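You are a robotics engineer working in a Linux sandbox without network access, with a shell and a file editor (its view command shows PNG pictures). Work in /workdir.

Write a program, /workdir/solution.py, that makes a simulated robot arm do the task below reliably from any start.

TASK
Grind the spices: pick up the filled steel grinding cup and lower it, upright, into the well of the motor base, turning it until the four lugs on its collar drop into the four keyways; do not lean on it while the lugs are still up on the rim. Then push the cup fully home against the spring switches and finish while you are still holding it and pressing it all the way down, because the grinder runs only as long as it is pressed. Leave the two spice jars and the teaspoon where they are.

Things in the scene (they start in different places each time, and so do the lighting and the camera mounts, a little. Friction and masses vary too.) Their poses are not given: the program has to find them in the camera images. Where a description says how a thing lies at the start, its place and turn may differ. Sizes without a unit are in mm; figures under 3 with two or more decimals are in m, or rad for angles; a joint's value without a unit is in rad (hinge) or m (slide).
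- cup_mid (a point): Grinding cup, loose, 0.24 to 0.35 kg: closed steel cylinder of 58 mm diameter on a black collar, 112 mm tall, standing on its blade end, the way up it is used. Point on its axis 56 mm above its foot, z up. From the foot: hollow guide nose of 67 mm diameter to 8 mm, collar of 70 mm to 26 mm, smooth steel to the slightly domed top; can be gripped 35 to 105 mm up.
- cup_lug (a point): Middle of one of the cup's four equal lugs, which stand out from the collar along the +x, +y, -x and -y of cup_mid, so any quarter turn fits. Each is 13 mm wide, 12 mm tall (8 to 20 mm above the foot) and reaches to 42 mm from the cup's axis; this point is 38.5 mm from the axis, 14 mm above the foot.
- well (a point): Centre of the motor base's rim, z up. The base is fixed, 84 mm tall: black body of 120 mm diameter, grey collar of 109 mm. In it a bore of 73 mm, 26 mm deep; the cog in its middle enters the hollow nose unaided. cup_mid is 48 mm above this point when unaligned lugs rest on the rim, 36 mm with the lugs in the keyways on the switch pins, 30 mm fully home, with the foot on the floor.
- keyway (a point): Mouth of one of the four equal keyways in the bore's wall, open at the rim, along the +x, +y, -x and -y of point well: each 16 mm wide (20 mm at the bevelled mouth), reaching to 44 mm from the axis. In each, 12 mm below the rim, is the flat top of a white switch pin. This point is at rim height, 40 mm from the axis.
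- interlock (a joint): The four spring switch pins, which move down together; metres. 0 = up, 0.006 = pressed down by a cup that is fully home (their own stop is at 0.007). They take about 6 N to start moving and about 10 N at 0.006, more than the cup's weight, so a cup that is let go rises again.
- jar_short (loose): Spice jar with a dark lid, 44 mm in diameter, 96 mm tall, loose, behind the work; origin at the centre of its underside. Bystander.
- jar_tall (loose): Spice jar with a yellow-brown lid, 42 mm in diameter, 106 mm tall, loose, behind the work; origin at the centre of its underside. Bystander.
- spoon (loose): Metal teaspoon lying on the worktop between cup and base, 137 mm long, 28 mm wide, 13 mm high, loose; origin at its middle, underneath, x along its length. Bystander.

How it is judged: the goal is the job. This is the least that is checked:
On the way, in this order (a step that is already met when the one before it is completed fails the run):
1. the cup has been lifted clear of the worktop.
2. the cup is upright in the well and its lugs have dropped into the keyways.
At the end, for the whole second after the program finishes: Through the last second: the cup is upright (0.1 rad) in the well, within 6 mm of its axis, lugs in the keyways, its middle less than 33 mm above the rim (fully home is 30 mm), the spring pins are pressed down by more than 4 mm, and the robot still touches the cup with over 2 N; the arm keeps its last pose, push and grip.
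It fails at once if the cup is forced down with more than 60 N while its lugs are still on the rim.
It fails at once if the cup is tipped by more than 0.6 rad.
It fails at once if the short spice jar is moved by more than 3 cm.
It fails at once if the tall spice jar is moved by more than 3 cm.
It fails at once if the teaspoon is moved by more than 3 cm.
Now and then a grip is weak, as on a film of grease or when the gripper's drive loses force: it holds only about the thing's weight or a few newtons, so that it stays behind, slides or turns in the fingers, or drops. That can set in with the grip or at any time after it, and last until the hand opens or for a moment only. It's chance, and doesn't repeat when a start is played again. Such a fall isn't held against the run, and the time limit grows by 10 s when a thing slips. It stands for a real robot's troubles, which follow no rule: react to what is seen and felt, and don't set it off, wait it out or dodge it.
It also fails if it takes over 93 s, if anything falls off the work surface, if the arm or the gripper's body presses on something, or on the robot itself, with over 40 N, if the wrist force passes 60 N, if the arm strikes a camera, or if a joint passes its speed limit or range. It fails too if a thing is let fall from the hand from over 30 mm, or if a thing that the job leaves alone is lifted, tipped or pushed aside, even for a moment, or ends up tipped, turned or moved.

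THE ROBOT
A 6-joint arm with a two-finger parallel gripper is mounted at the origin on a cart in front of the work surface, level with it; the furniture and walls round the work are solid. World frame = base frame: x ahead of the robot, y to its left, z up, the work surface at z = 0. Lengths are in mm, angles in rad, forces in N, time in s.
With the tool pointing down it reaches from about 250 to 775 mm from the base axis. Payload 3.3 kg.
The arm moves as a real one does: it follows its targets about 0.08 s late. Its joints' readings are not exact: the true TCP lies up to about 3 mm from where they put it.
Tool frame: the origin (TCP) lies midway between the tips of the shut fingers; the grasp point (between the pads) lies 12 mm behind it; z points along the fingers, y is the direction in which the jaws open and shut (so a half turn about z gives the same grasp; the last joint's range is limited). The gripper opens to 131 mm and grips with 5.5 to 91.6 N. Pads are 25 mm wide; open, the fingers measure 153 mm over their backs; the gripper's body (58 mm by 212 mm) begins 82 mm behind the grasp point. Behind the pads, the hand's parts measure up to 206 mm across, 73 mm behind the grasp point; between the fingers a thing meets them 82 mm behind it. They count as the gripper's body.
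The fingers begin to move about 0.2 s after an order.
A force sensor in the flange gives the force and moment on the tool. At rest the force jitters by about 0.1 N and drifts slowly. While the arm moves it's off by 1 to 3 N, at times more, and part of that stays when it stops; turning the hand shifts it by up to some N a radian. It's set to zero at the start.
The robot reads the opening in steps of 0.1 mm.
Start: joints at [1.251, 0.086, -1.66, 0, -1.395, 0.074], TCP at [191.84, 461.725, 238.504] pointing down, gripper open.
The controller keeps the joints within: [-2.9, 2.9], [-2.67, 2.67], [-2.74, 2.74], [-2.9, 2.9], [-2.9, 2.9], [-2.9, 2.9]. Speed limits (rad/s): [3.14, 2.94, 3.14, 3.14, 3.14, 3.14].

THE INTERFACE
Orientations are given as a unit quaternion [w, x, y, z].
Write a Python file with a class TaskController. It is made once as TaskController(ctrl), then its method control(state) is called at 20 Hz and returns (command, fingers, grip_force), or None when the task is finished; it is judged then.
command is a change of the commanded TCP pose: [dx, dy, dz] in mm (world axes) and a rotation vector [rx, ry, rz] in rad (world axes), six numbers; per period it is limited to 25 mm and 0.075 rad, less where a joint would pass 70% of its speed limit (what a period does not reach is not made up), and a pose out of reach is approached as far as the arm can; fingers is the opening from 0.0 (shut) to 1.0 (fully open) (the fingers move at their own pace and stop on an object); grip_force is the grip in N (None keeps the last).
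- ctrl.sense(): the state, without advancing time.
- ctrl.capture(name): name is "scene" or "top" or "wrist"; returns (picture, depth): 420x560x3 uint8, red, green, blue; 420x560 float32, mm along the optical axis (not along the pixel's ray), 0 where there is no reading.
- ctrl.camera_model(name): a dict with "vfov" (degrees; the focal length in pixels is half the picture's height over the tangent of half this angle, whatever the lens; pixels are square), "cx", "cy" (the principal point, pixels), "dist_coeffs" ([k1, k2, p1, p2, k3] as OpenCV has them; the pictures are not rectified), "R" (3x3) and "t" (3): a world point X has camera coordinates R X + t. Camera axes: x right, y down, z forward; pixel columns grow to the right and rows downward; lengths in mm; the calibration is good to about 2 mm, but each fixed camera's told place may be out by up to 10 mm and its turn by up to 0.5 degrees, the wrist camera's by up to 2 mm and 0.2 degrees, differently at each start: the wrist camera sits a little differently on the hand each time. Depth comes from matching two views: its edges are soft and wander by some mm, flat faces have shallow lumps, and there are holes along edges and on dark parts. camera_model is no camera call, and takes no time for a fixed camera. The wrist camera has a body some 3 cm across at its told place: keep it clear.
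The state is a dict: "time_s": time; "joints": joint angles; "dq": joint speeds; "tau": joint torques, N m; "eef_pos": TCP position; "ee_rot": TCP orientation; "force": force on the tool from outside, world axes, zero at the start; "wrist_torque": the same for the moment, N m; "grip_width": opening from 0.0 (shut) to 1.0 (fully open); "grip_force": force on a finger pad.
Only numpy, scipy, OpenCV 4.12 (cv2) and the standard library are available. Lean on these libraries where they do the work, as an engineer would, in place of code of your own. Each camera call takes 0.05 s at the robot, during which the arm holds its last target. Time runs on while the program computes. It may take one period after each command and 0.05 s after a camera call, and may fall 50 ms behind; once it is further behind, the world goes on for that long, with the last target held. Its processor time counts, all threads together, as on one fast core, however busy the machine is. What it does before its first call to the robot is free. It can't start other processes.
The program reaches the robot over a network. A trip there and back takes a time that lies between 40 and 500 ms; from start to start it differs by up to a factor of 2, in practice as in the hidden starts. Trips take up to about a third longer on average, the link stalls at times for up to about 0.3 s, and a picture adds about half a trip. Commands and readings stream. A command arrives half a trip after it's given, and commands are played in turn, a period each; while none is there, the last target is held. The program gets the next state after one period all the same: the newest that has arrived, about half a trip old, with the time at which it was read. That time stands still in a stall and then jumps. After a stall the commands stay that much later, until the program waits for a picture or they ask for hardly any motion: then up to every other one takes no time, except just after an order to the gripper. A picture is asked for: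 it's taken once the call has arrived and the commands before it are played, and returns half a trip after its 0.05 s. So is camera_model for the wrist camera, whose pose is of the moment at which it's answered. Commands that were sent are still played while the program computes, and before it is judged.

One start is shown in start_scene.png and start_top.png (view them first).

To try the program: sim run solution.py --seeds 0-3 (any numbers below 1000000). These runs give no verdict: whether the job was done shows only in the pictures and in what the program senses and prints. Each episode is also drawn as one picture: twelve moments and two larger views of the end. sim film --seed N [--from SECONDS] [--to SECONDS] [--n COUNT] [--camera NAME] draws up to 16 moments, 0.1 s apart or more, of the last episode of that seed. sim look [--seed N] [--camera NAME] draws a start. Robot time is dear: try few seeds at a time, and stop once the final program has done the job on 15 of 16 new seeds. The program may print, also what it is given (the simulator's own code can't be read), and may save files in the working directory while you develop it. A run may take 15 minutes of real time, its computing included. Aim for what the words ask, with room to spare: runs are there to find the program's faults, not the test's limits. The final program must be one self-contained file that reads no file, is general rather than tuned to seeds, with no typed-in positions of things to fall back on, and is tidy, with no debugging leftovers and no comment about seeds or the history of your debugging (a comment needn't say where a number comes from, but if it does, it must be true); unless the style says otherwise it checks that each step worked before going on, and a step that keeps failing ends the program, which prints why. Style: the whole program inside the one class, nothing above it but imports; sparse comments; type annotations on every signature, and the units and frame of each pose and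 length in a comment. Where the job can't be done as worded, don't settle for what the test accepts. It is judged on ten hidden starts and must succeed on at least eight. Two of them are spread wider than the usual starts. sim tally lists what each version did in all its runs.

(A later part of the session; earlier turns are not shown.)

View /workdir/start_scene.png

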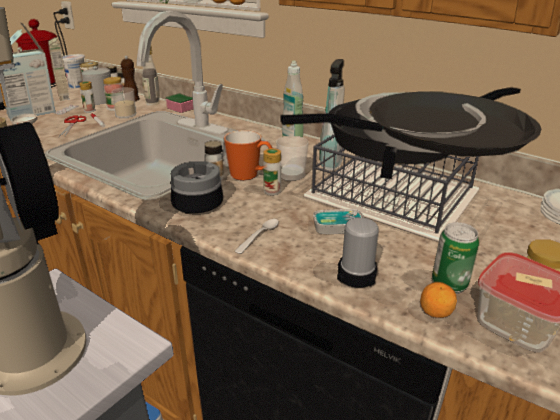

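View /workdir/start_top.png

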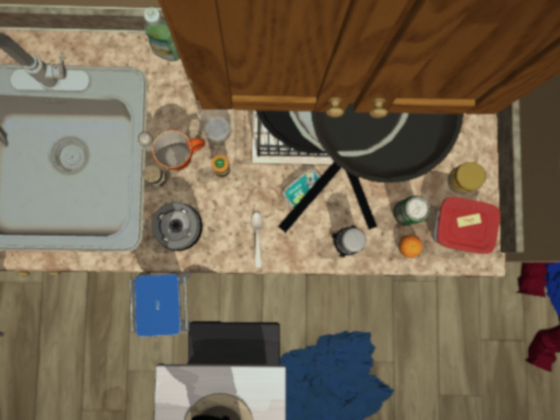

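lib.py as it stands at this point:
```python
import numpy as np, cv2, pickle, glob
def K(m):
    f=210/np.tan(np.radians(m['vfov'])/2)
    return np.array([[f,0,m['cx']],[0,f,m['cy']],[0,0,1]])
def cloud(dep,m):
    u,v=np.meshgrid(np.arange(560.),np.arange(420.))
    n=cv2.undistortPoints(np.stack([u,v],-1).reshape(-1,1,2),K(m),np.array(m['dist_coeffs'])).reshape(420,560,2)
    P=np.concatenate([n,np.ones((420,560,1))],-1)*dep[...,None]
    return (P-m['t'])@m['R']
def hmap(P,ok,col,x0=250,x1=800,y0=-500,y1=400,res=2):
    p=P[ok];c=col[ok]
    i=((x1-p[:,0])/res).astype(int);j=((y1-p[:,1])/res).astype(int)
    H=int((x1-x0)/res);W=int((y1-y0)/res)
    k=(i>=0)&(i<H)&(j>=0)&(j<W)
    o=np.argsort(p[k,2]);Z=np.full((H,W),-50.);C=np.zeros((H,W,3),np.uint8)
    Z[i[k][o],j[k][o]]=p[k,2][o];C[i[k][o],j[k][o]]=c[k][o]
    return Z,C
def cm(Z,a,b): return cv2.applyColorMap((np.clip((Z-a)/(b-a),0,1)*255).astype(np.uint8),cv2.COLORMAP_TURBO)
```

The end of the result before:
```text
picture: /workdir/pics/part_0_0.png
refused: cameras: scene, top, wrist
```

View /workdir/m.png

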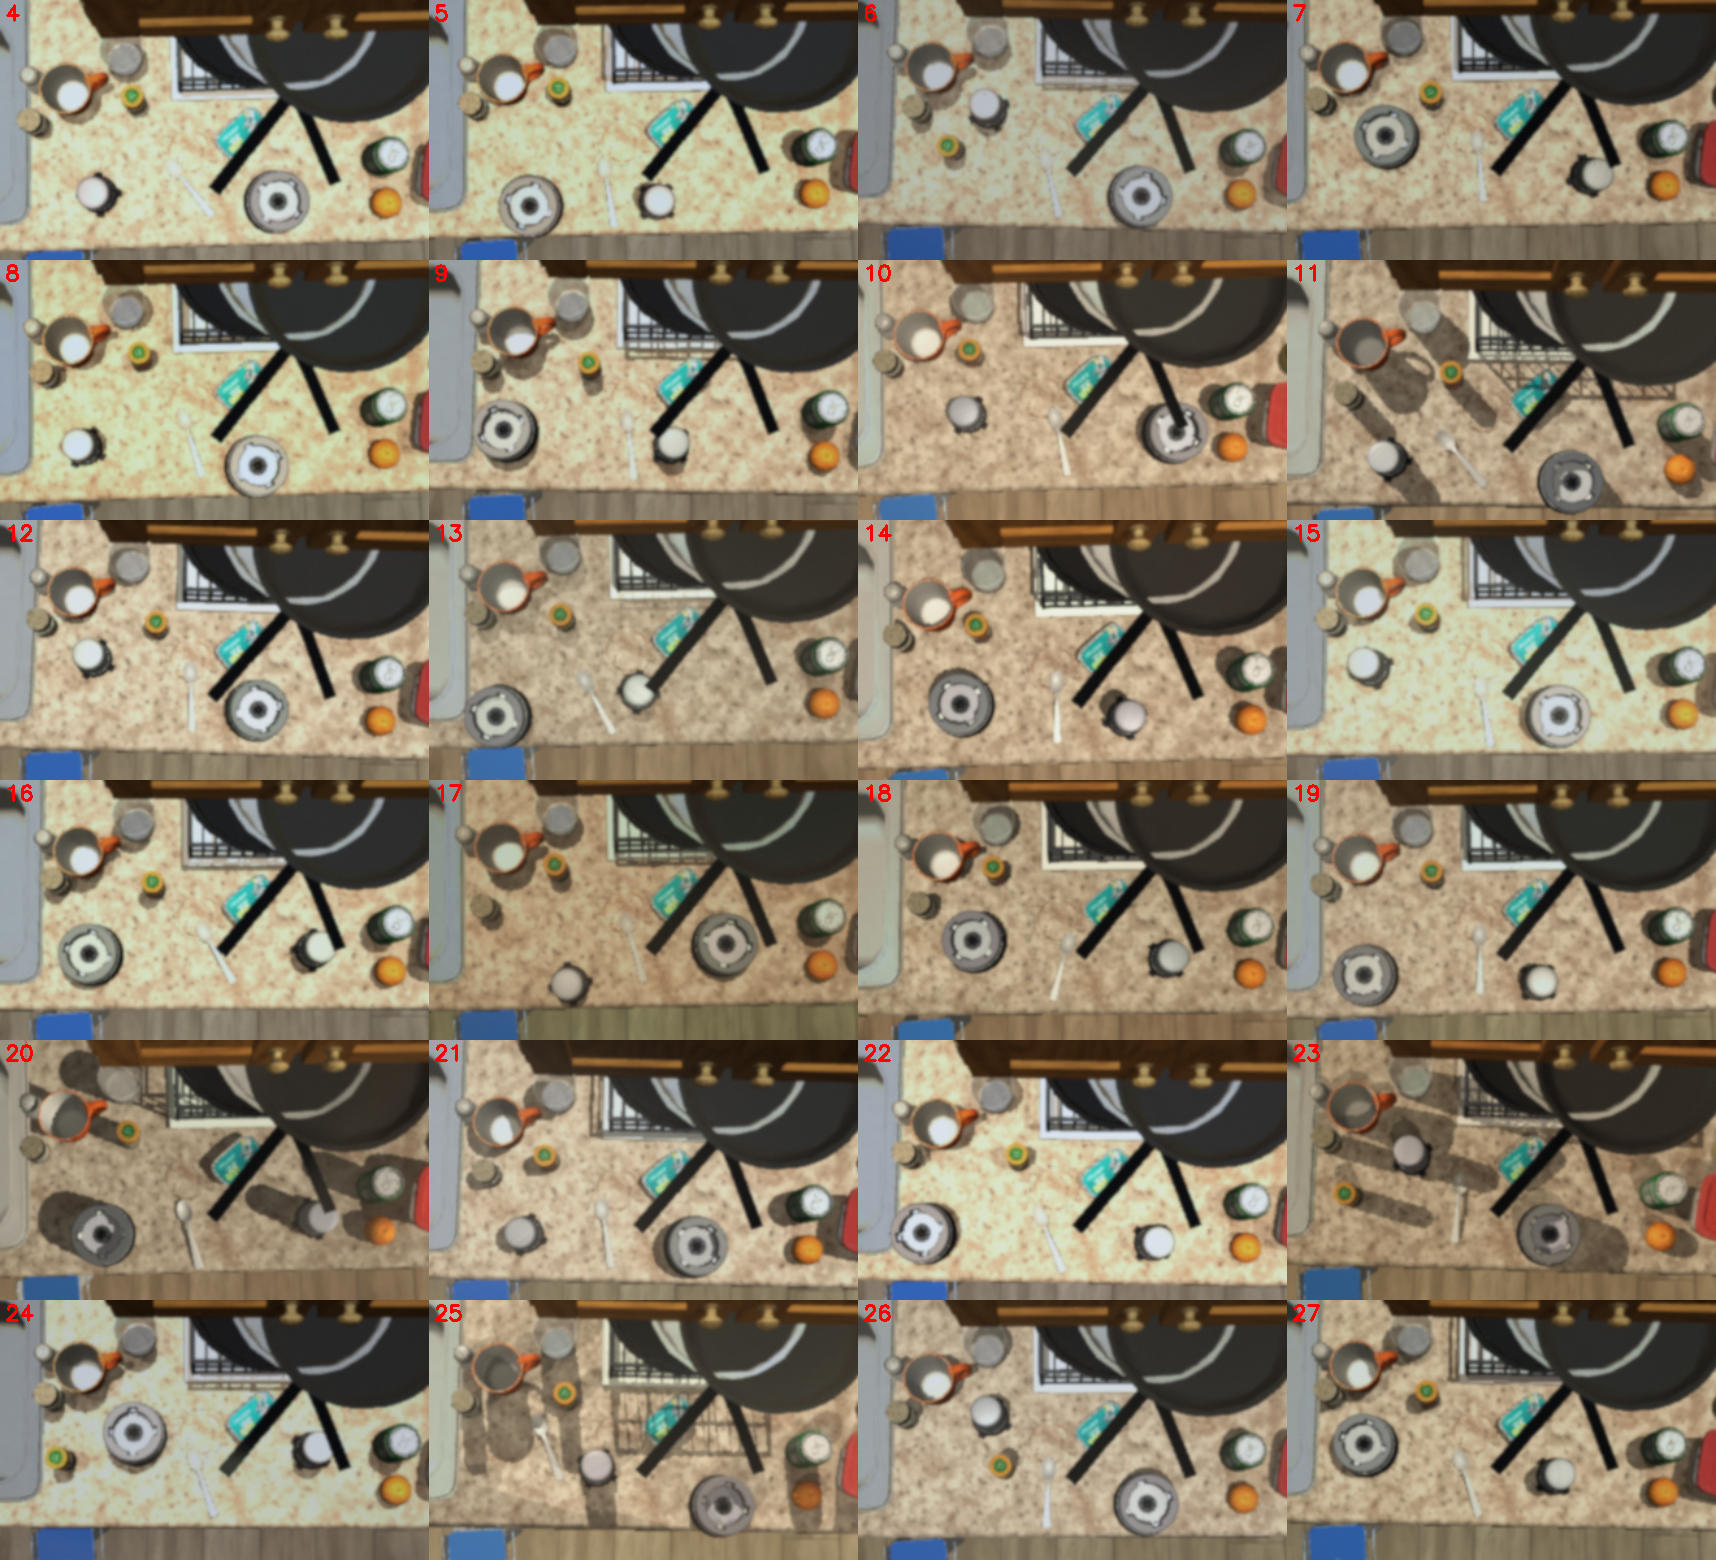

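```bash
cd /workdir; cat > probe1.py <<'E'
import numpy as np, pickle, os
from scipy.spatial.transform import Rotation as Ro
def hand(az,tilt):
    return Ro.from_euler('z',az)*Ro.from_euler('y',-tilt)*Ro.from_euler('x',np.pi)
class TaskController:
    def __init__(s, ctrl):
        s.c=ctrl; s.g=None; s.log=[]; s.caps=[]
    def control(s, st):
        s.st=st; s.log.append(st)
        if s.g is None:
            s.p=np.array(st['eef_pos']); s.R=Ro.from_quat(np.roll(st['ee_rot'],-1)); s.g=s.run(); s.f=1.
        try: return next(s.g), s.f, 20
        except StopIteration: return None
    def move(s,p,R):
        p=np.array(p,float);rv=(R*s.R.inv()).as_rotvec();d=p-s.p
        n=int(max(np.linalg.norm(d)/8,np.linalg.norm(rv)/.03,6))
        u=np.linspace(0,1,n+1);u=u*u*(3-2*u)
        for k in np.diff(u): yield np.r_[d*k,rv*k]
        s.p=p;s.R=R
        for _ in range(8): yield np.zeros(6)
    def cap(s,n):
        c=s.c.capture(n);m=s.c.camera_model(n);st=s.c.sense();s.caps.append((n,c,m,st))
        print(n,st['time_s'],s.p,st['eef_pos'].round(2),st['joints'].round(2),st['force'].round(2))
    def run(s):
        s.cap('top');s.cap('scene')
        yield from s.move([400,250,240],hand(0.2,0))
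        yield from s.move([440,110,200],hand(0,0));s.cap('wrist')
        yield from s.move([440,110,170],hand(0,.5));s.cap('wrist')
        yield from s.move([450,130,170],hand(-.7,.7));s.cap('wrist')
        s.f=.6
        yield from s.move([370,0,200],hand(0,.3));s.cap('wrist')
        yield from s.move([360,-240,200],hand(0,.5));s.cap('wrist')
        yield from s.move([380,-260,140],hand(0,.7));s.cap('wrist');s.cap('scene');s.cap('top')
        yield from s.move([380,-280,140],hand(.4,.9));s.cap('wrist');s.cap('scene');s.cap('top')
        pickle.dump((s.log,s.caps),open(f'/workdir/data/p1_{os.getpid()}.pkl','wb'));print(os.getpid())
E
sim run probe1.py --seeds 10,13; ls pics | grep -v look
```

```text
seed 10: ran (26.42 s)
  peaks (forces smoothed over 0.04 s; joint_speed as a share of its limit): {'wrist_N': 3.03, 'joint_speed': 0.7}
  printed:
    top 0.5083 [191.72798516 461.52648586 238.0630443 ] [191.73 461.52 238.08] [ 1.25  0.09 -1.66  0.   -1.4   0.07] [-0.2   0.01 -0.05]
    scene 1.275 [191.72798516 461.52648586 238.0630443 ] [191.74 461.52 238.08] [ 1.25  0.09 -1.66  0.   -1.4   0.07] [ 0.25 -0.08 -0.06]
    wrist 6.0667 [440. 110. 200.] [440.15 110.09 200.45] [ 0.33 -0.01 -1.84 -0.   -1.31  0.33] [ 0.85  1.41 -0.19]
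    wrist 8.5083 [440. 110. 170.] [440.12 110.51 170.5 ] [ 0.5  -0.39 -2.36 -0.34 -0.76  0.7 ] [ 1.52  0.99 -0.1 ]
    wrist 11.3583 [450. 130. 170.] [450.43 130.51 170.81] [ 0.83 -0.05 -2.22 -0.8  -1.11  1.96] [2.37 0.09 0.37]
    wrist 14.3083 [370.   0. 200.] [370.57   0.91 200.21] [ 0.15 -0.54 -2.29 -0.05 -1.09  0.17] [1.27 1.16 0.3 ]
    wrist 17.4583 [ 360. -240.  200.] [ 360.5  -238.94  199.86] [-0.78 -0.39 -2.21  0.42 -0.99 -0.95] [ 1.12  1.   -0.03]
    wrist 19.5083 [ 380. -260.  140.] [ 380.67 -259.23  140.57] [-0.96 -0.26 -2.31  0.81 -0.82 -1.45] [1.52 0.84 0.41]
    scene 20.25 [ 380. -260.  140.] [ 380.64 -259.22  140.54] [-0.96 -0.26 -2.31  0.81 -0.82 -1.45] [1.41 0.85 0.3 ]
    top 21.0 [ 380. -260.  140.] [ 380.65 -259.22  140.56] [-0.96 -0.26 -2.31  0.81 -0.82 -1.45] [1.41 0.93 0.26]
    wrist 23.3917 [ 380. -280.  140.] [ 380.54 -279.24  140.42] [-1.21  0.12 -2.08  0.99 -1.22 -2.11] [ 0.67  1.12 -0.14]
    scene 24.1417 [ 380. -280.  140.] [ 380.59 -279.16  140.42] [-1.21  0.12 -2.08  0.99 -1.22 -2.11] [ 0.96  0.96 -0.18]
    top 24.8917 [ 380. -280.  140.] [ 380.59 -279.18  140.42] [-1.21  0.12 -2.08  0.99 -1.22 -2.11] [ 0.72  1.22 -0.14]
    1416
seed 13: ran (27.77 s)
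  peaks (forces smoothed over 0.04 s; joint_speed as a share of its limit): {'wrist_N': 3.09, 'joint_speed': 0.7}
  printed:
    top 0.5833 [191.72630602 461.52962902 238.07910658] [191.72 461.51 238.06] [ 1.25  0.09 -1.66  0.   -1.4   0.07] [-0.04  0.05  0.12]
    scene 1.3917 [191.72630602 461.52962902 238.07910658] [191.73 461.51 238.08] [ 1.25  0.09 -1.66  0.   -1.4   0.07] [0.15 0.05 0.02]
    wrist 6.2833 [440. 110. 200.] [440.14 110.11 200.45] [ 0.33 -0.01 -1.84 -0.   -1.31  0.33] [1.61 2.25 0.58]
    wrist 8.8167 [440. 110. 170.] [440.05 110.36 170.39] [ 0.5  -0.39 -2.36 -0.34 -0.76  0.7 ] [ 0.4   1.26 -0.33]
    wrist 11.7667 [450. 130. 170.] [450.42 130.5  170.79] [ 0.83 -0.05 -2.22 -0.8  -1.11  1.96] [ 1.67  2.62 -1.04]
    wrist 14.8333 [370.   0. 200.] [370.58   0.91 200.22] [ 0.15 -0.54 -2.29 -0.05 -1.09  0.17] [ 1.14  1.65 -0.6 ]
    wrist 18.0917 [ 360. -240.  200.] [ 360.53 -238.94  199.9 ] [-0.78 -0.39 -2.21  0.42 -0.99 -0.95] [ 0.1   1.92 -0.18]
    wrist 20.2167 [ 380. -260.  140.] [ 380.66 -259.19  140.44] [-0.96 -0.26 -2.31  0.81 -0.82 -1.45] [ 0.22  1.96 -0.4 ]
    scene 21.0417 [ 380. -260.  140.] [ 380.61 -259.18  140.38] [-0.96 -0.26 -2.31  0.81 -0.82 -1.45] [ 0.4   1.59 -0.66]
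    top 22.0333 [ 380. -260.  140.] [ 380.61 -259.17  140.39] [-0.96 -0.26 -2.31  0.81 -0.82 -1.45] [ 0.5   1.67 -0.44]
    wrist 24.5167 [ 380. -280.  140.] [ 380.57 -279.26  140.49] [-1.21  0.12 -2.08  0.99 -1.22 -2.11] [-1.07  0.3  -1.54]
    scene 25.3417 [ 380. -280.  140.] [ 380.61 -279.22  140.5 ] [-1.21  0.12 -2.08  0.99 -1.22 -2.11] [-1.04  0.46 -1.53]
    top 26.2167 [ 380. -280.  140.] [ 380.61 -279.22  140.51] [-1.21  0.12 -2.08  0.99 -1.22 -2.11] [-0.89  0.44 -1.58]
    1415
seed 10 drawn, picture: /workdir/pics/film_6_10.png
seed 13 drawn, picture: /workdir/pics/film_6_13.png
2 run
film_6_10.png
film_6_13.png
part_0_0.png
```

```bash
cd /workdir; cat > v1.py <<'E'
from lib import *
import sys
for f,o in (('1416','m.png'),('1415','m2.png')):
    log,caps=pickle.load(open(f'data/p1_{f}.pkl','rb'))
    t=[]
    for n,(im,dep),m,st in caps:
        if n!='wrist':continue
        P=cloud(dep,m);z=cm(P[...,2],-20,280);z[dep==0]=0
        t.append(np.vstack([im[...,::-1],z]))
    t=[t[i] for i in (0,1,2,4,5,6)]
    cv2.imwrite(o,np.vstack([np.hstack(t[:3]),np.hstack(t[3:])]))
E
python3 v1.py
```

View /workdir/m.png

View /workdir/m2.png

View /workdir/pics/film_6_10.png

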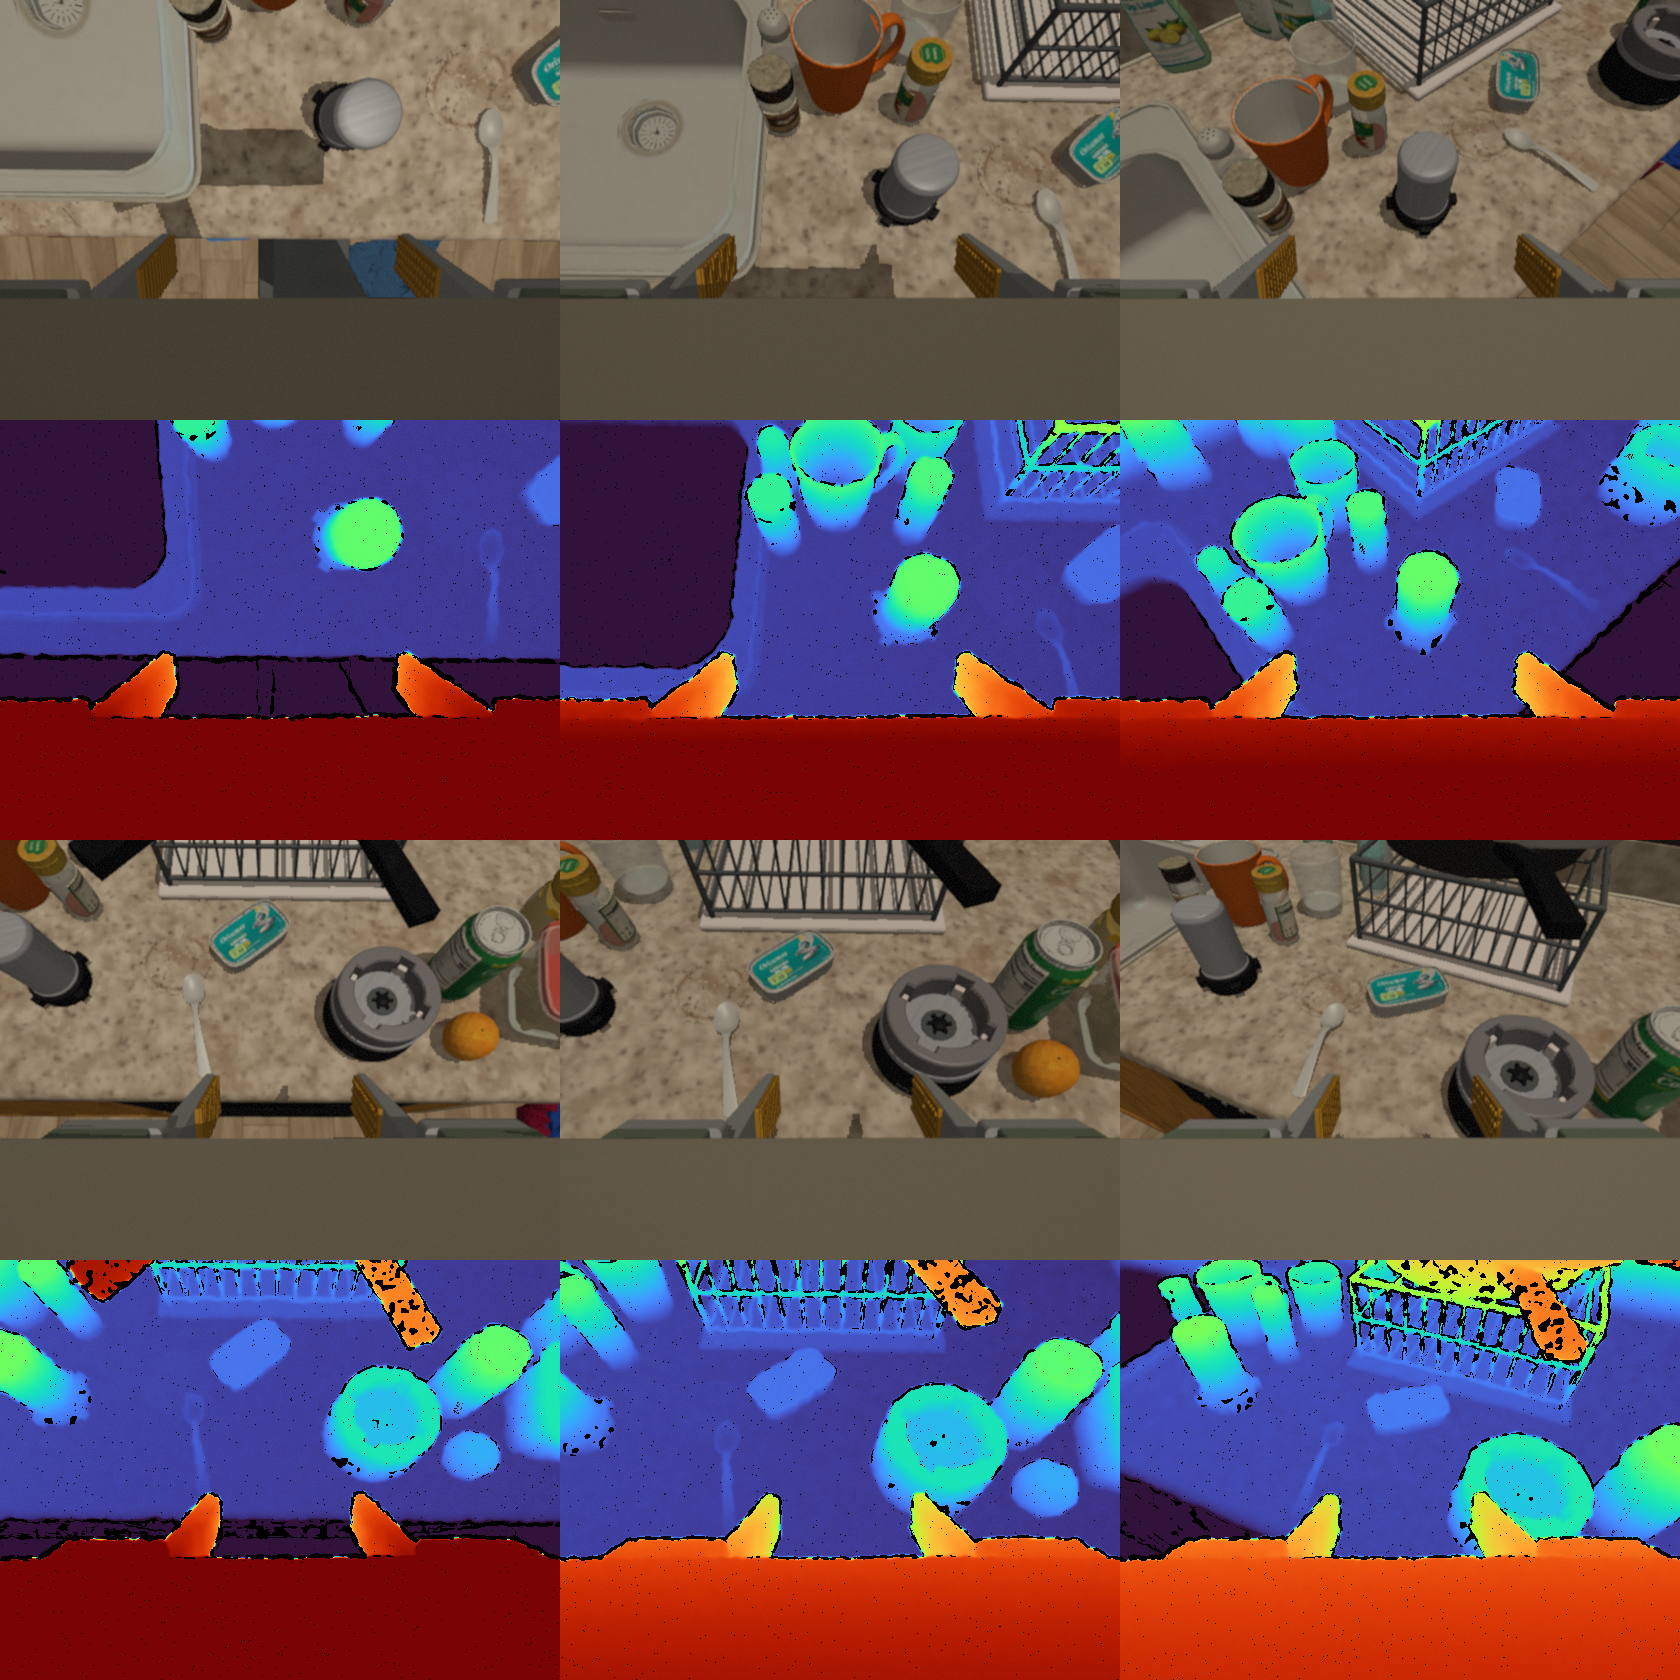

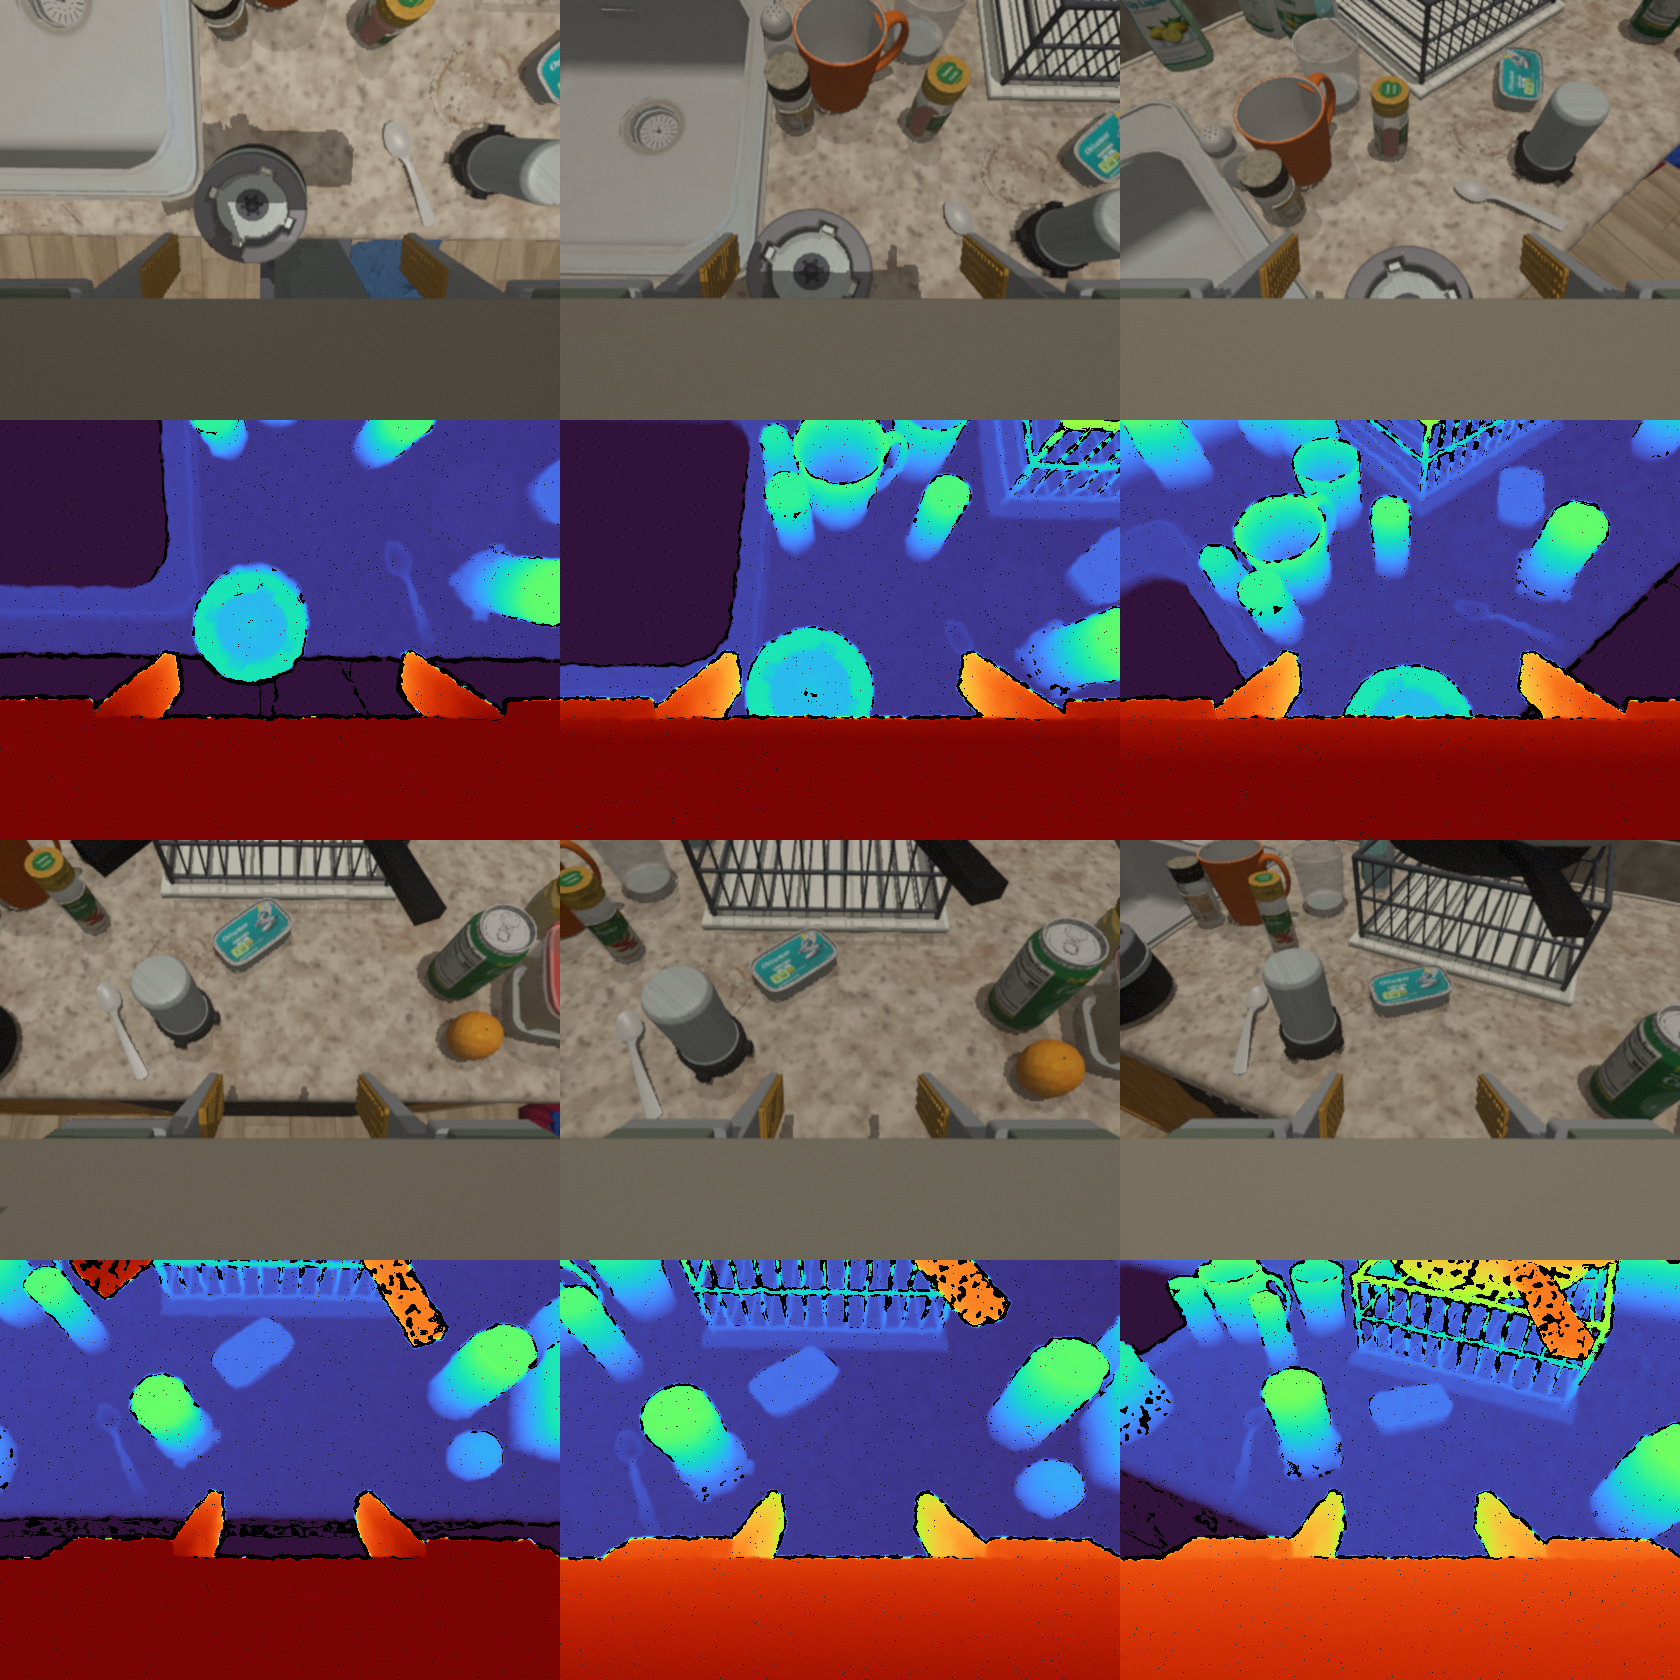

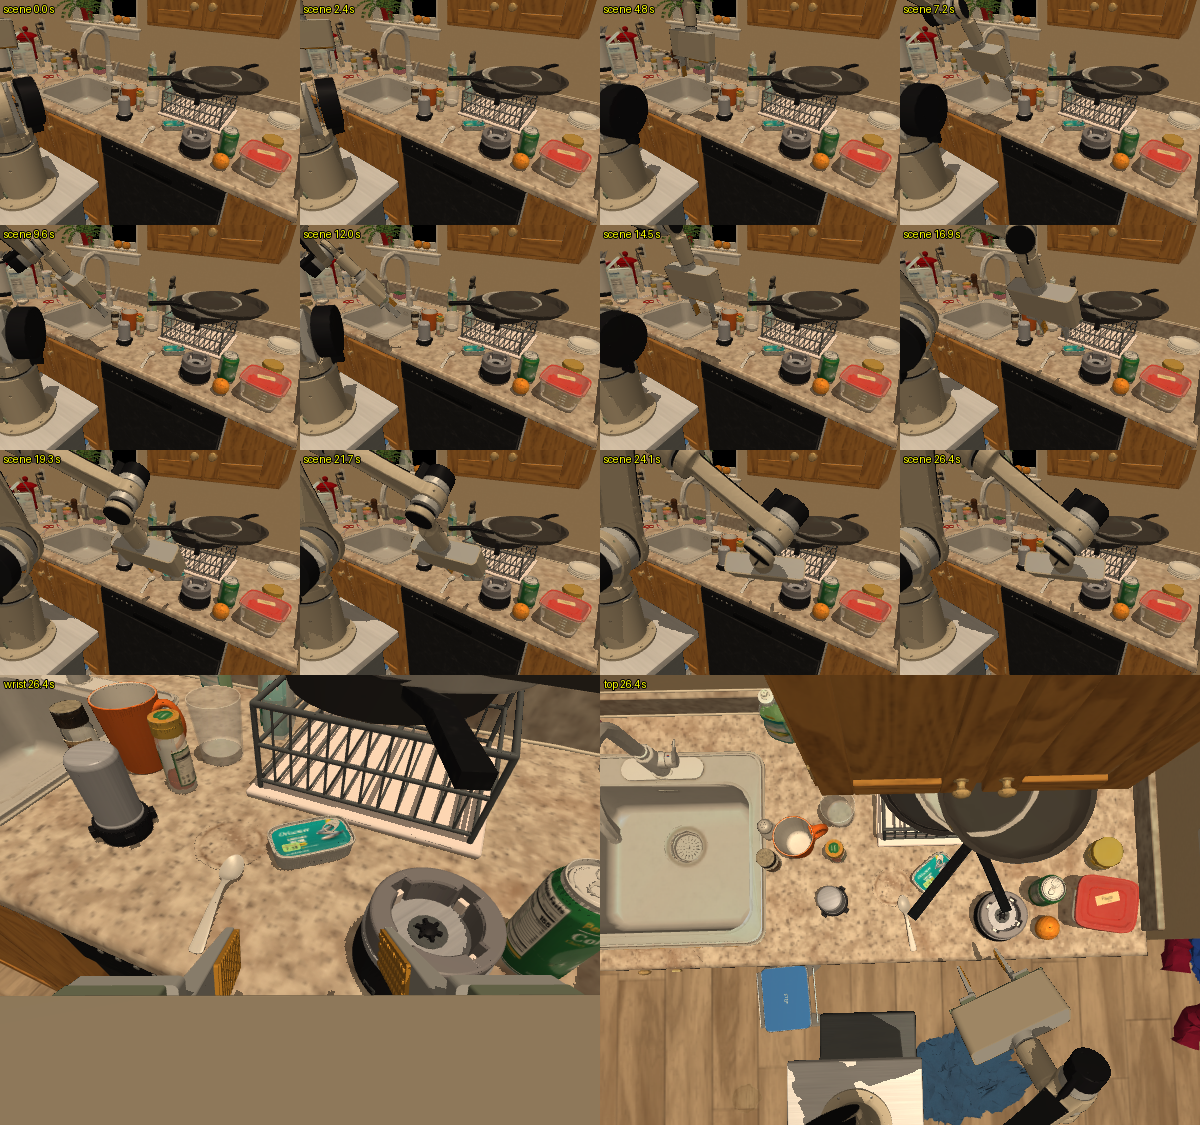

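```bash
cd /workdir; cat > fit.py <<'E'
from lib import *
from scipy.spatial.transform import Rotation as Ro
from scipy.optimize import least_squares
import itertools
log,caps=pickle.load(open('data/p1_1416.pkl','rb'))
q=np.array([s['joints'] for s in log]);p=np.array([s['eef_pos'] for s in log]);R=Ro.from_quat(np.roll([s['ee_rot'] for s in log],-1,1))
for sg in itertools.product((1,-1),repeat=5):
    sg=(1,)+sg;Rs=[];r=Ro.identity(len(q))
    for i,a in enumerate('zyyzyz'):
        r=r*Ro.from_euler(a,(sg[i]*q[:,i])[:,None]);Rs.append(r.as_matrix())
    e=r.inv()*R;sp=(e*e.mean().inv()).magnitude().max()
    if sp<.05:
        print(sg,sp,e.mean().as_rotvec())
        cols={'d1':np.tile([0,0,1.],(len(q),1)),'a1':Rs[0][:,:,0],'y1':Rs[0][:,:,1],'x2':Rs[1][:,:,0],'z2':Rs[1][:,:,2],'x3':Rs[2][:,:,0],'z3':Rs[2][:,:,2],'x4':Rs[3][:,:,0],'y4':Rs[3][:,:,1],'x5':Rs[4][:,:,0],'z5':Rs[4][:,:,2]}
        A=np.stack([c.ravel() for c in cols.values()],1);x=np.linalg.lstsq(A,p.ravel(),rcond=None)[0]
        print(dict(zip(cols,x.round(2))),np.abs(A@x-p.ravel()).max())
np.set_printoptions(precision=3,suppress=True)
for f in ('1416','1415'):
  log,caps=pickle.load(open(f'data/p1_{f}.pkl','rb'))
  for n,(im,dep),m,st in caps:
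    P=cloud(dep,m)[dep>0];Rt=Ro.from_quat(np.roll(st['ee_rot'],-1)).as_matrix()
    t=P[(abs(P[:,2])<15)&(P[:,0]>400)&(P[:,0]<620)&(P[:,1]<150)&(P[:,1]>-420)]
    for _ in range(4):
        A=np.c_[t[:,:2]-[470,-100],np.ones(len(t))];c=np.linalg.lstsq(A,t[:,2],rcond=None)[0];r=t[:,2]-A@c;t=t[abs(r)<2.5*r.std()]
    print(n,'plane',c,r.std())
    if n=='wrist':
        print('  cam',Rt.T@(-m['R'].T@m['t']-st['eef_pos']),(m['R']@Rt).ravel())
    for nm,(a,b) in (('R',(-370,-280)),('L',(-190,-100))):
        h=P[(P[:,2]>170)&(P[:,2]<300)&(P[:,0]>440)&(P[:,0]<510)&(P[:,1]>a)&(P[:,1]<b)]
        if len(h)>20: print('  ',nm,len(h),np.percentile(h,[1,50,99],axis=0).T.round().ravel())
for k in (-1,-2,-4,-5):
  n,(im,dep),m,st=caps[k];Rt=Ro.from_quat(np.roll(st['ee_rot'],-1)).as_matrix()
  P=(cloud(dep,m)[dep>0]-st['eef_pos'])@Rt
  if k==-1:I=np.zeros((1000,1200,3),np.uint8)
  P=P[(abs(P[:,0])<140)&(abs(P[:,1])<140)&(P[:,2]<20)&(P[:,2]>-470)]
  for o,a in((300,0),(900,1)): I[(950+2*P[:,2]).astype(int),(o+2*P[:,a]).astype(int)]=(255,255,0) if n=='top' else (0,255,255)
n,(im,dep),m,st=caps[-3];Rt=Ro.from_quat(np.roll(st['ee_rot'],-1)).as_matrix()
P=(cloud(dep,m)[dep>0]-st['eef_pos'])@Rt;P=P[(abs(P[:,0])<140)&(abs(P[:,1])<140)&(P[:,2]<20)&(P[:,2]>-470)]
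for o,a in((300,0),(900,1)): I[(950+2*P[:,2]).astype(int),(o+2*P[:,a]).astype(int)]=(255,0,255)
I[50::100]=80;I[:,::100]=80
cv2.imwrite('m.png',I)
E
python3 fit.py
```

View /workdir/m.png

```text
(1, 1, -1, 1, -1, 1) 5.485805134645757e-16 [ 1.46954289e-17 -0.00000000e+00  3.14159265e+00]
{'d1': np.float64(278.99), 'a1': np.float64(0.0), 'y1': np.float64(13.48), 'x2': np.float64(0.0), 'z2': np.float64(391.76), 'x3': np.float64(-0.0), 'z3': np.float64(472.2), 'x4': np.float64(0.0), 'y4': np.float64(-50.44), 'x5': np.float64(0.0), 'z5': np.float64(348.3)} 9.663381206337363e-13
top plane [ 0.001  0.005 10.043] 2.8868750054180343
   R 96 [ 482.  497.  510. -339. -323. -317.  174.  205.  216.]
   L 217 [ 468.  487.  510. -166. -144. -128.  181.  259.  271.]
scene plane [0.02  0.005 7.696] 1.8917241678945216
   R 67 [ 482.  494.  509. -334. -328. -318.  202.  213.  216.]
   L 111 [ 475.  493.  509. -170. -146. -125.  255.  267.  272.]
wrist plane [-0.002  0.004 -3.19 ] 0.8481869470095197
  cam [  73.115   -6.712 -182.301] [ 0.     1.    -0.    -0.97   0.    -0.241 -0.241  0.001  0.97 ]
wrist plane [ 0.     0.006 -3.623] 0.8292627182690762
  cam [  73.115   -6.721 -182.295] [ 0.     1.    -0.    -0.97   0.    -0.242 -0.242  0.     0.97 ]
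wrist plane [ 0.003  0.005 -2.569] 0.8351899666675328
  cam [  73.102   -6.715 -182.288] [ 0.     1.    -0.    -0.97   0.    -0.242 -0.242  0.001  0.97 ]
wrist plane [-0.001  0.008 -3.449] 0.8243919882468683
  cam [  73.114   -6.711 -182.301] [ 0.     1.    -0.    -0.97   0.    -0.241 -0.241  0.001  0.97 ]
wrist plane [ 0.004  0.008 -0.224] 0.8266841811020534
  cam [  73.116   -6.714 -182.291] [ 0.     1.    -0.    -0.97   0.    -0.241 -0.241  0.     0.97 ]
   R 1387 [ 476.  491.  510. -348. -326. -312.  182.  205.  206.]
   L 1604 [ 465.  476.  498. -162. -145. -118.  230.  260.  264.]
wrist plane [ 0.003  0.01  -1.179] 0.7984984546907172
  cam [  73.121   -6.72  -182.296] [ 0.     1.    -0.    -0.97   0.    -0.241 -0.241  0.001  0.97 ]
   R 1794 [ 473.  488.  509. -348. -327. -313.  182.  202.  205.]
scene plane [0.019 0.008 7.661] 2.1239498886520645
   R 88 [ 481.  493.  509. -337. -329. -315.  202.  213.  216.]
   L 107 [ 474.  494.  510. -168. -146. -125.  252.  265.  269.]
top plane [0.005 0.003 9.982] 2.8720157570847147
   R 100 [ 484.  497.  510. -345. -327. -319.  171.  202.  214.]
   L 245 [ 469.  491.  510. -172. -148. -130.  210.  262.  272.]
wrist plane [0.004 0.007 2.547] 0.7987522512960546
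  cam [  73.097   -6.715 -182.3  ] [ 0.     1.    -0.    -0.97   0.    -0.242 -0.242  0.001  0.97 ]
   R 1402 [ 477.  487.  510. -345. -332. -314.  191.  207.  209.]
scene plane [0.02  0.006 7.807] 2.0792366642171767
   R 70 [ 449.  493.  509. -336. -329. -284.  188.  212.  215.]
   L 46 [ 444.  473.  508. -160. -142. -107.  188.  264.  284.]
top plane [ 0.004  0.004 10.218] 2.811714168411378
   R 65 [ 484.  493.  509. -339. -327. -319.  176.  199.  215.]
   L 240 [ 467.  491.  510. -175. -148. -130.  175.  258.  271.]
top plane [ 0.008  0.005 -0.899] 3.636799763796417
   R 48 [ 491.  500.  509. -332. -323. -319.  170.  197.  208.]
   L 177 [ 478.  495.  510. -164. -142. -126.  172.  252.  263.]
scene plane [0.008 0.001 2.807] 2.142156635837884
   R 64 [ 478.  492.  509. -339. -331. -320.  190.  209.  212.]
   L 100 [ 467.  489.  509. -174. -148. -116.  247.  259.  264.]
wrist plane [-0.    -0.    -4.475] 0.8697391825190082
  cam [  73.111   -6.711 -182.283] [ 0.     1.    -0.    -0.97   0.    -0.242 -0.242  0.     0.97 ]
wrist plane [ 0.     0.003 -4.571] 0.8422163562548123
  cam [  73.103   -6.729 -182.292] [ 0.     1.    -0.    -0.97   0.    -0.242 -0.242  0.     0.97 ]
wrist plane [ 0.001  0.003 -3.642] 0.856941460020577
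  cam [  73.102   -6.717 -182.283] [ 0.     1.    -0.    -0.97   0.    -0.242 -0.242  0.001  0.97 ]
wrist plane [ 0.001  0.005 -4.973] 0.8179049395790314
  cam [  73.101   -6.72  -182.284] [ 0.     1.    -0.    -0.97   0.    -0.242 -0.242  0.001  0.97 ]
wrist plane [ 0.005  0.006 -2.261] 0.8090530293027449
  cam [  73.116   -6.714 -182.3  ] [ 0.     1.    -0.    -0.97   0.    -0.242 -0.242  0.001  0.97 ]
   R 1247 [ 478.  494.  510. -351. -329. -316.  179.  205.  207.]
   L 1242 [ 467.  475.  502. -162. -147. -120.  231.  259.  264.]
wrist plane [ 0.003  0.009 -2.631] 0.7813556223038469
  cam [  73.09    -6.724 -182.273] [ 0.     1.    -0.    -0.97   0.    -0.242 -0.242  0.     0.97 ]
   R 1913 [ 474.  488.  510. -348. -330. -318.  184.  204.  206.]
scene plane [0.004 0.002 3.06 ] 2.2735493255187538
   R 60 [ 463.  491.  510. -336. -331. -304.  201.  211.  213.]
   L 53 [ 471.  492.  509. -171. -155. -126.  246.  260.  263.]
top plane [ 0.007 -0.    -1.149] 3.722743741169312
   R 50 [ 492.  502.  509. -335. -323. -320.  172.  197.  205.]
   L 160 [ 476.  494.  510. -159. -142. -127.  195.  255.  266.]
wrist plane [0.006 0.007 1.434] 0.8004808179363805
  cam [  73.111   -6.727 -182.29 ] [ 0.     1.    -0.    -0.97   0.    -0.242 -0.242  0.     0.97 ]
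   R 1390 [ 479.  487.  509. -349. -334. -319.  192.  208.  210.]
scene plane [-0.001  0.001  2.909] 2.2026730468722002
   R 32 [ 460.  487.  509. -337. -331. -321.  196.  208.  295.]
top plane [ 0.006  0.003 -0.861] 3.9032261941557174
   R 58 [ 492.  501.  509. -333. -324. -320.  174.  195.  208.]
   L 136 [ 481.  498.  510. -163. -142. -130.  221.  256.  264.]
```

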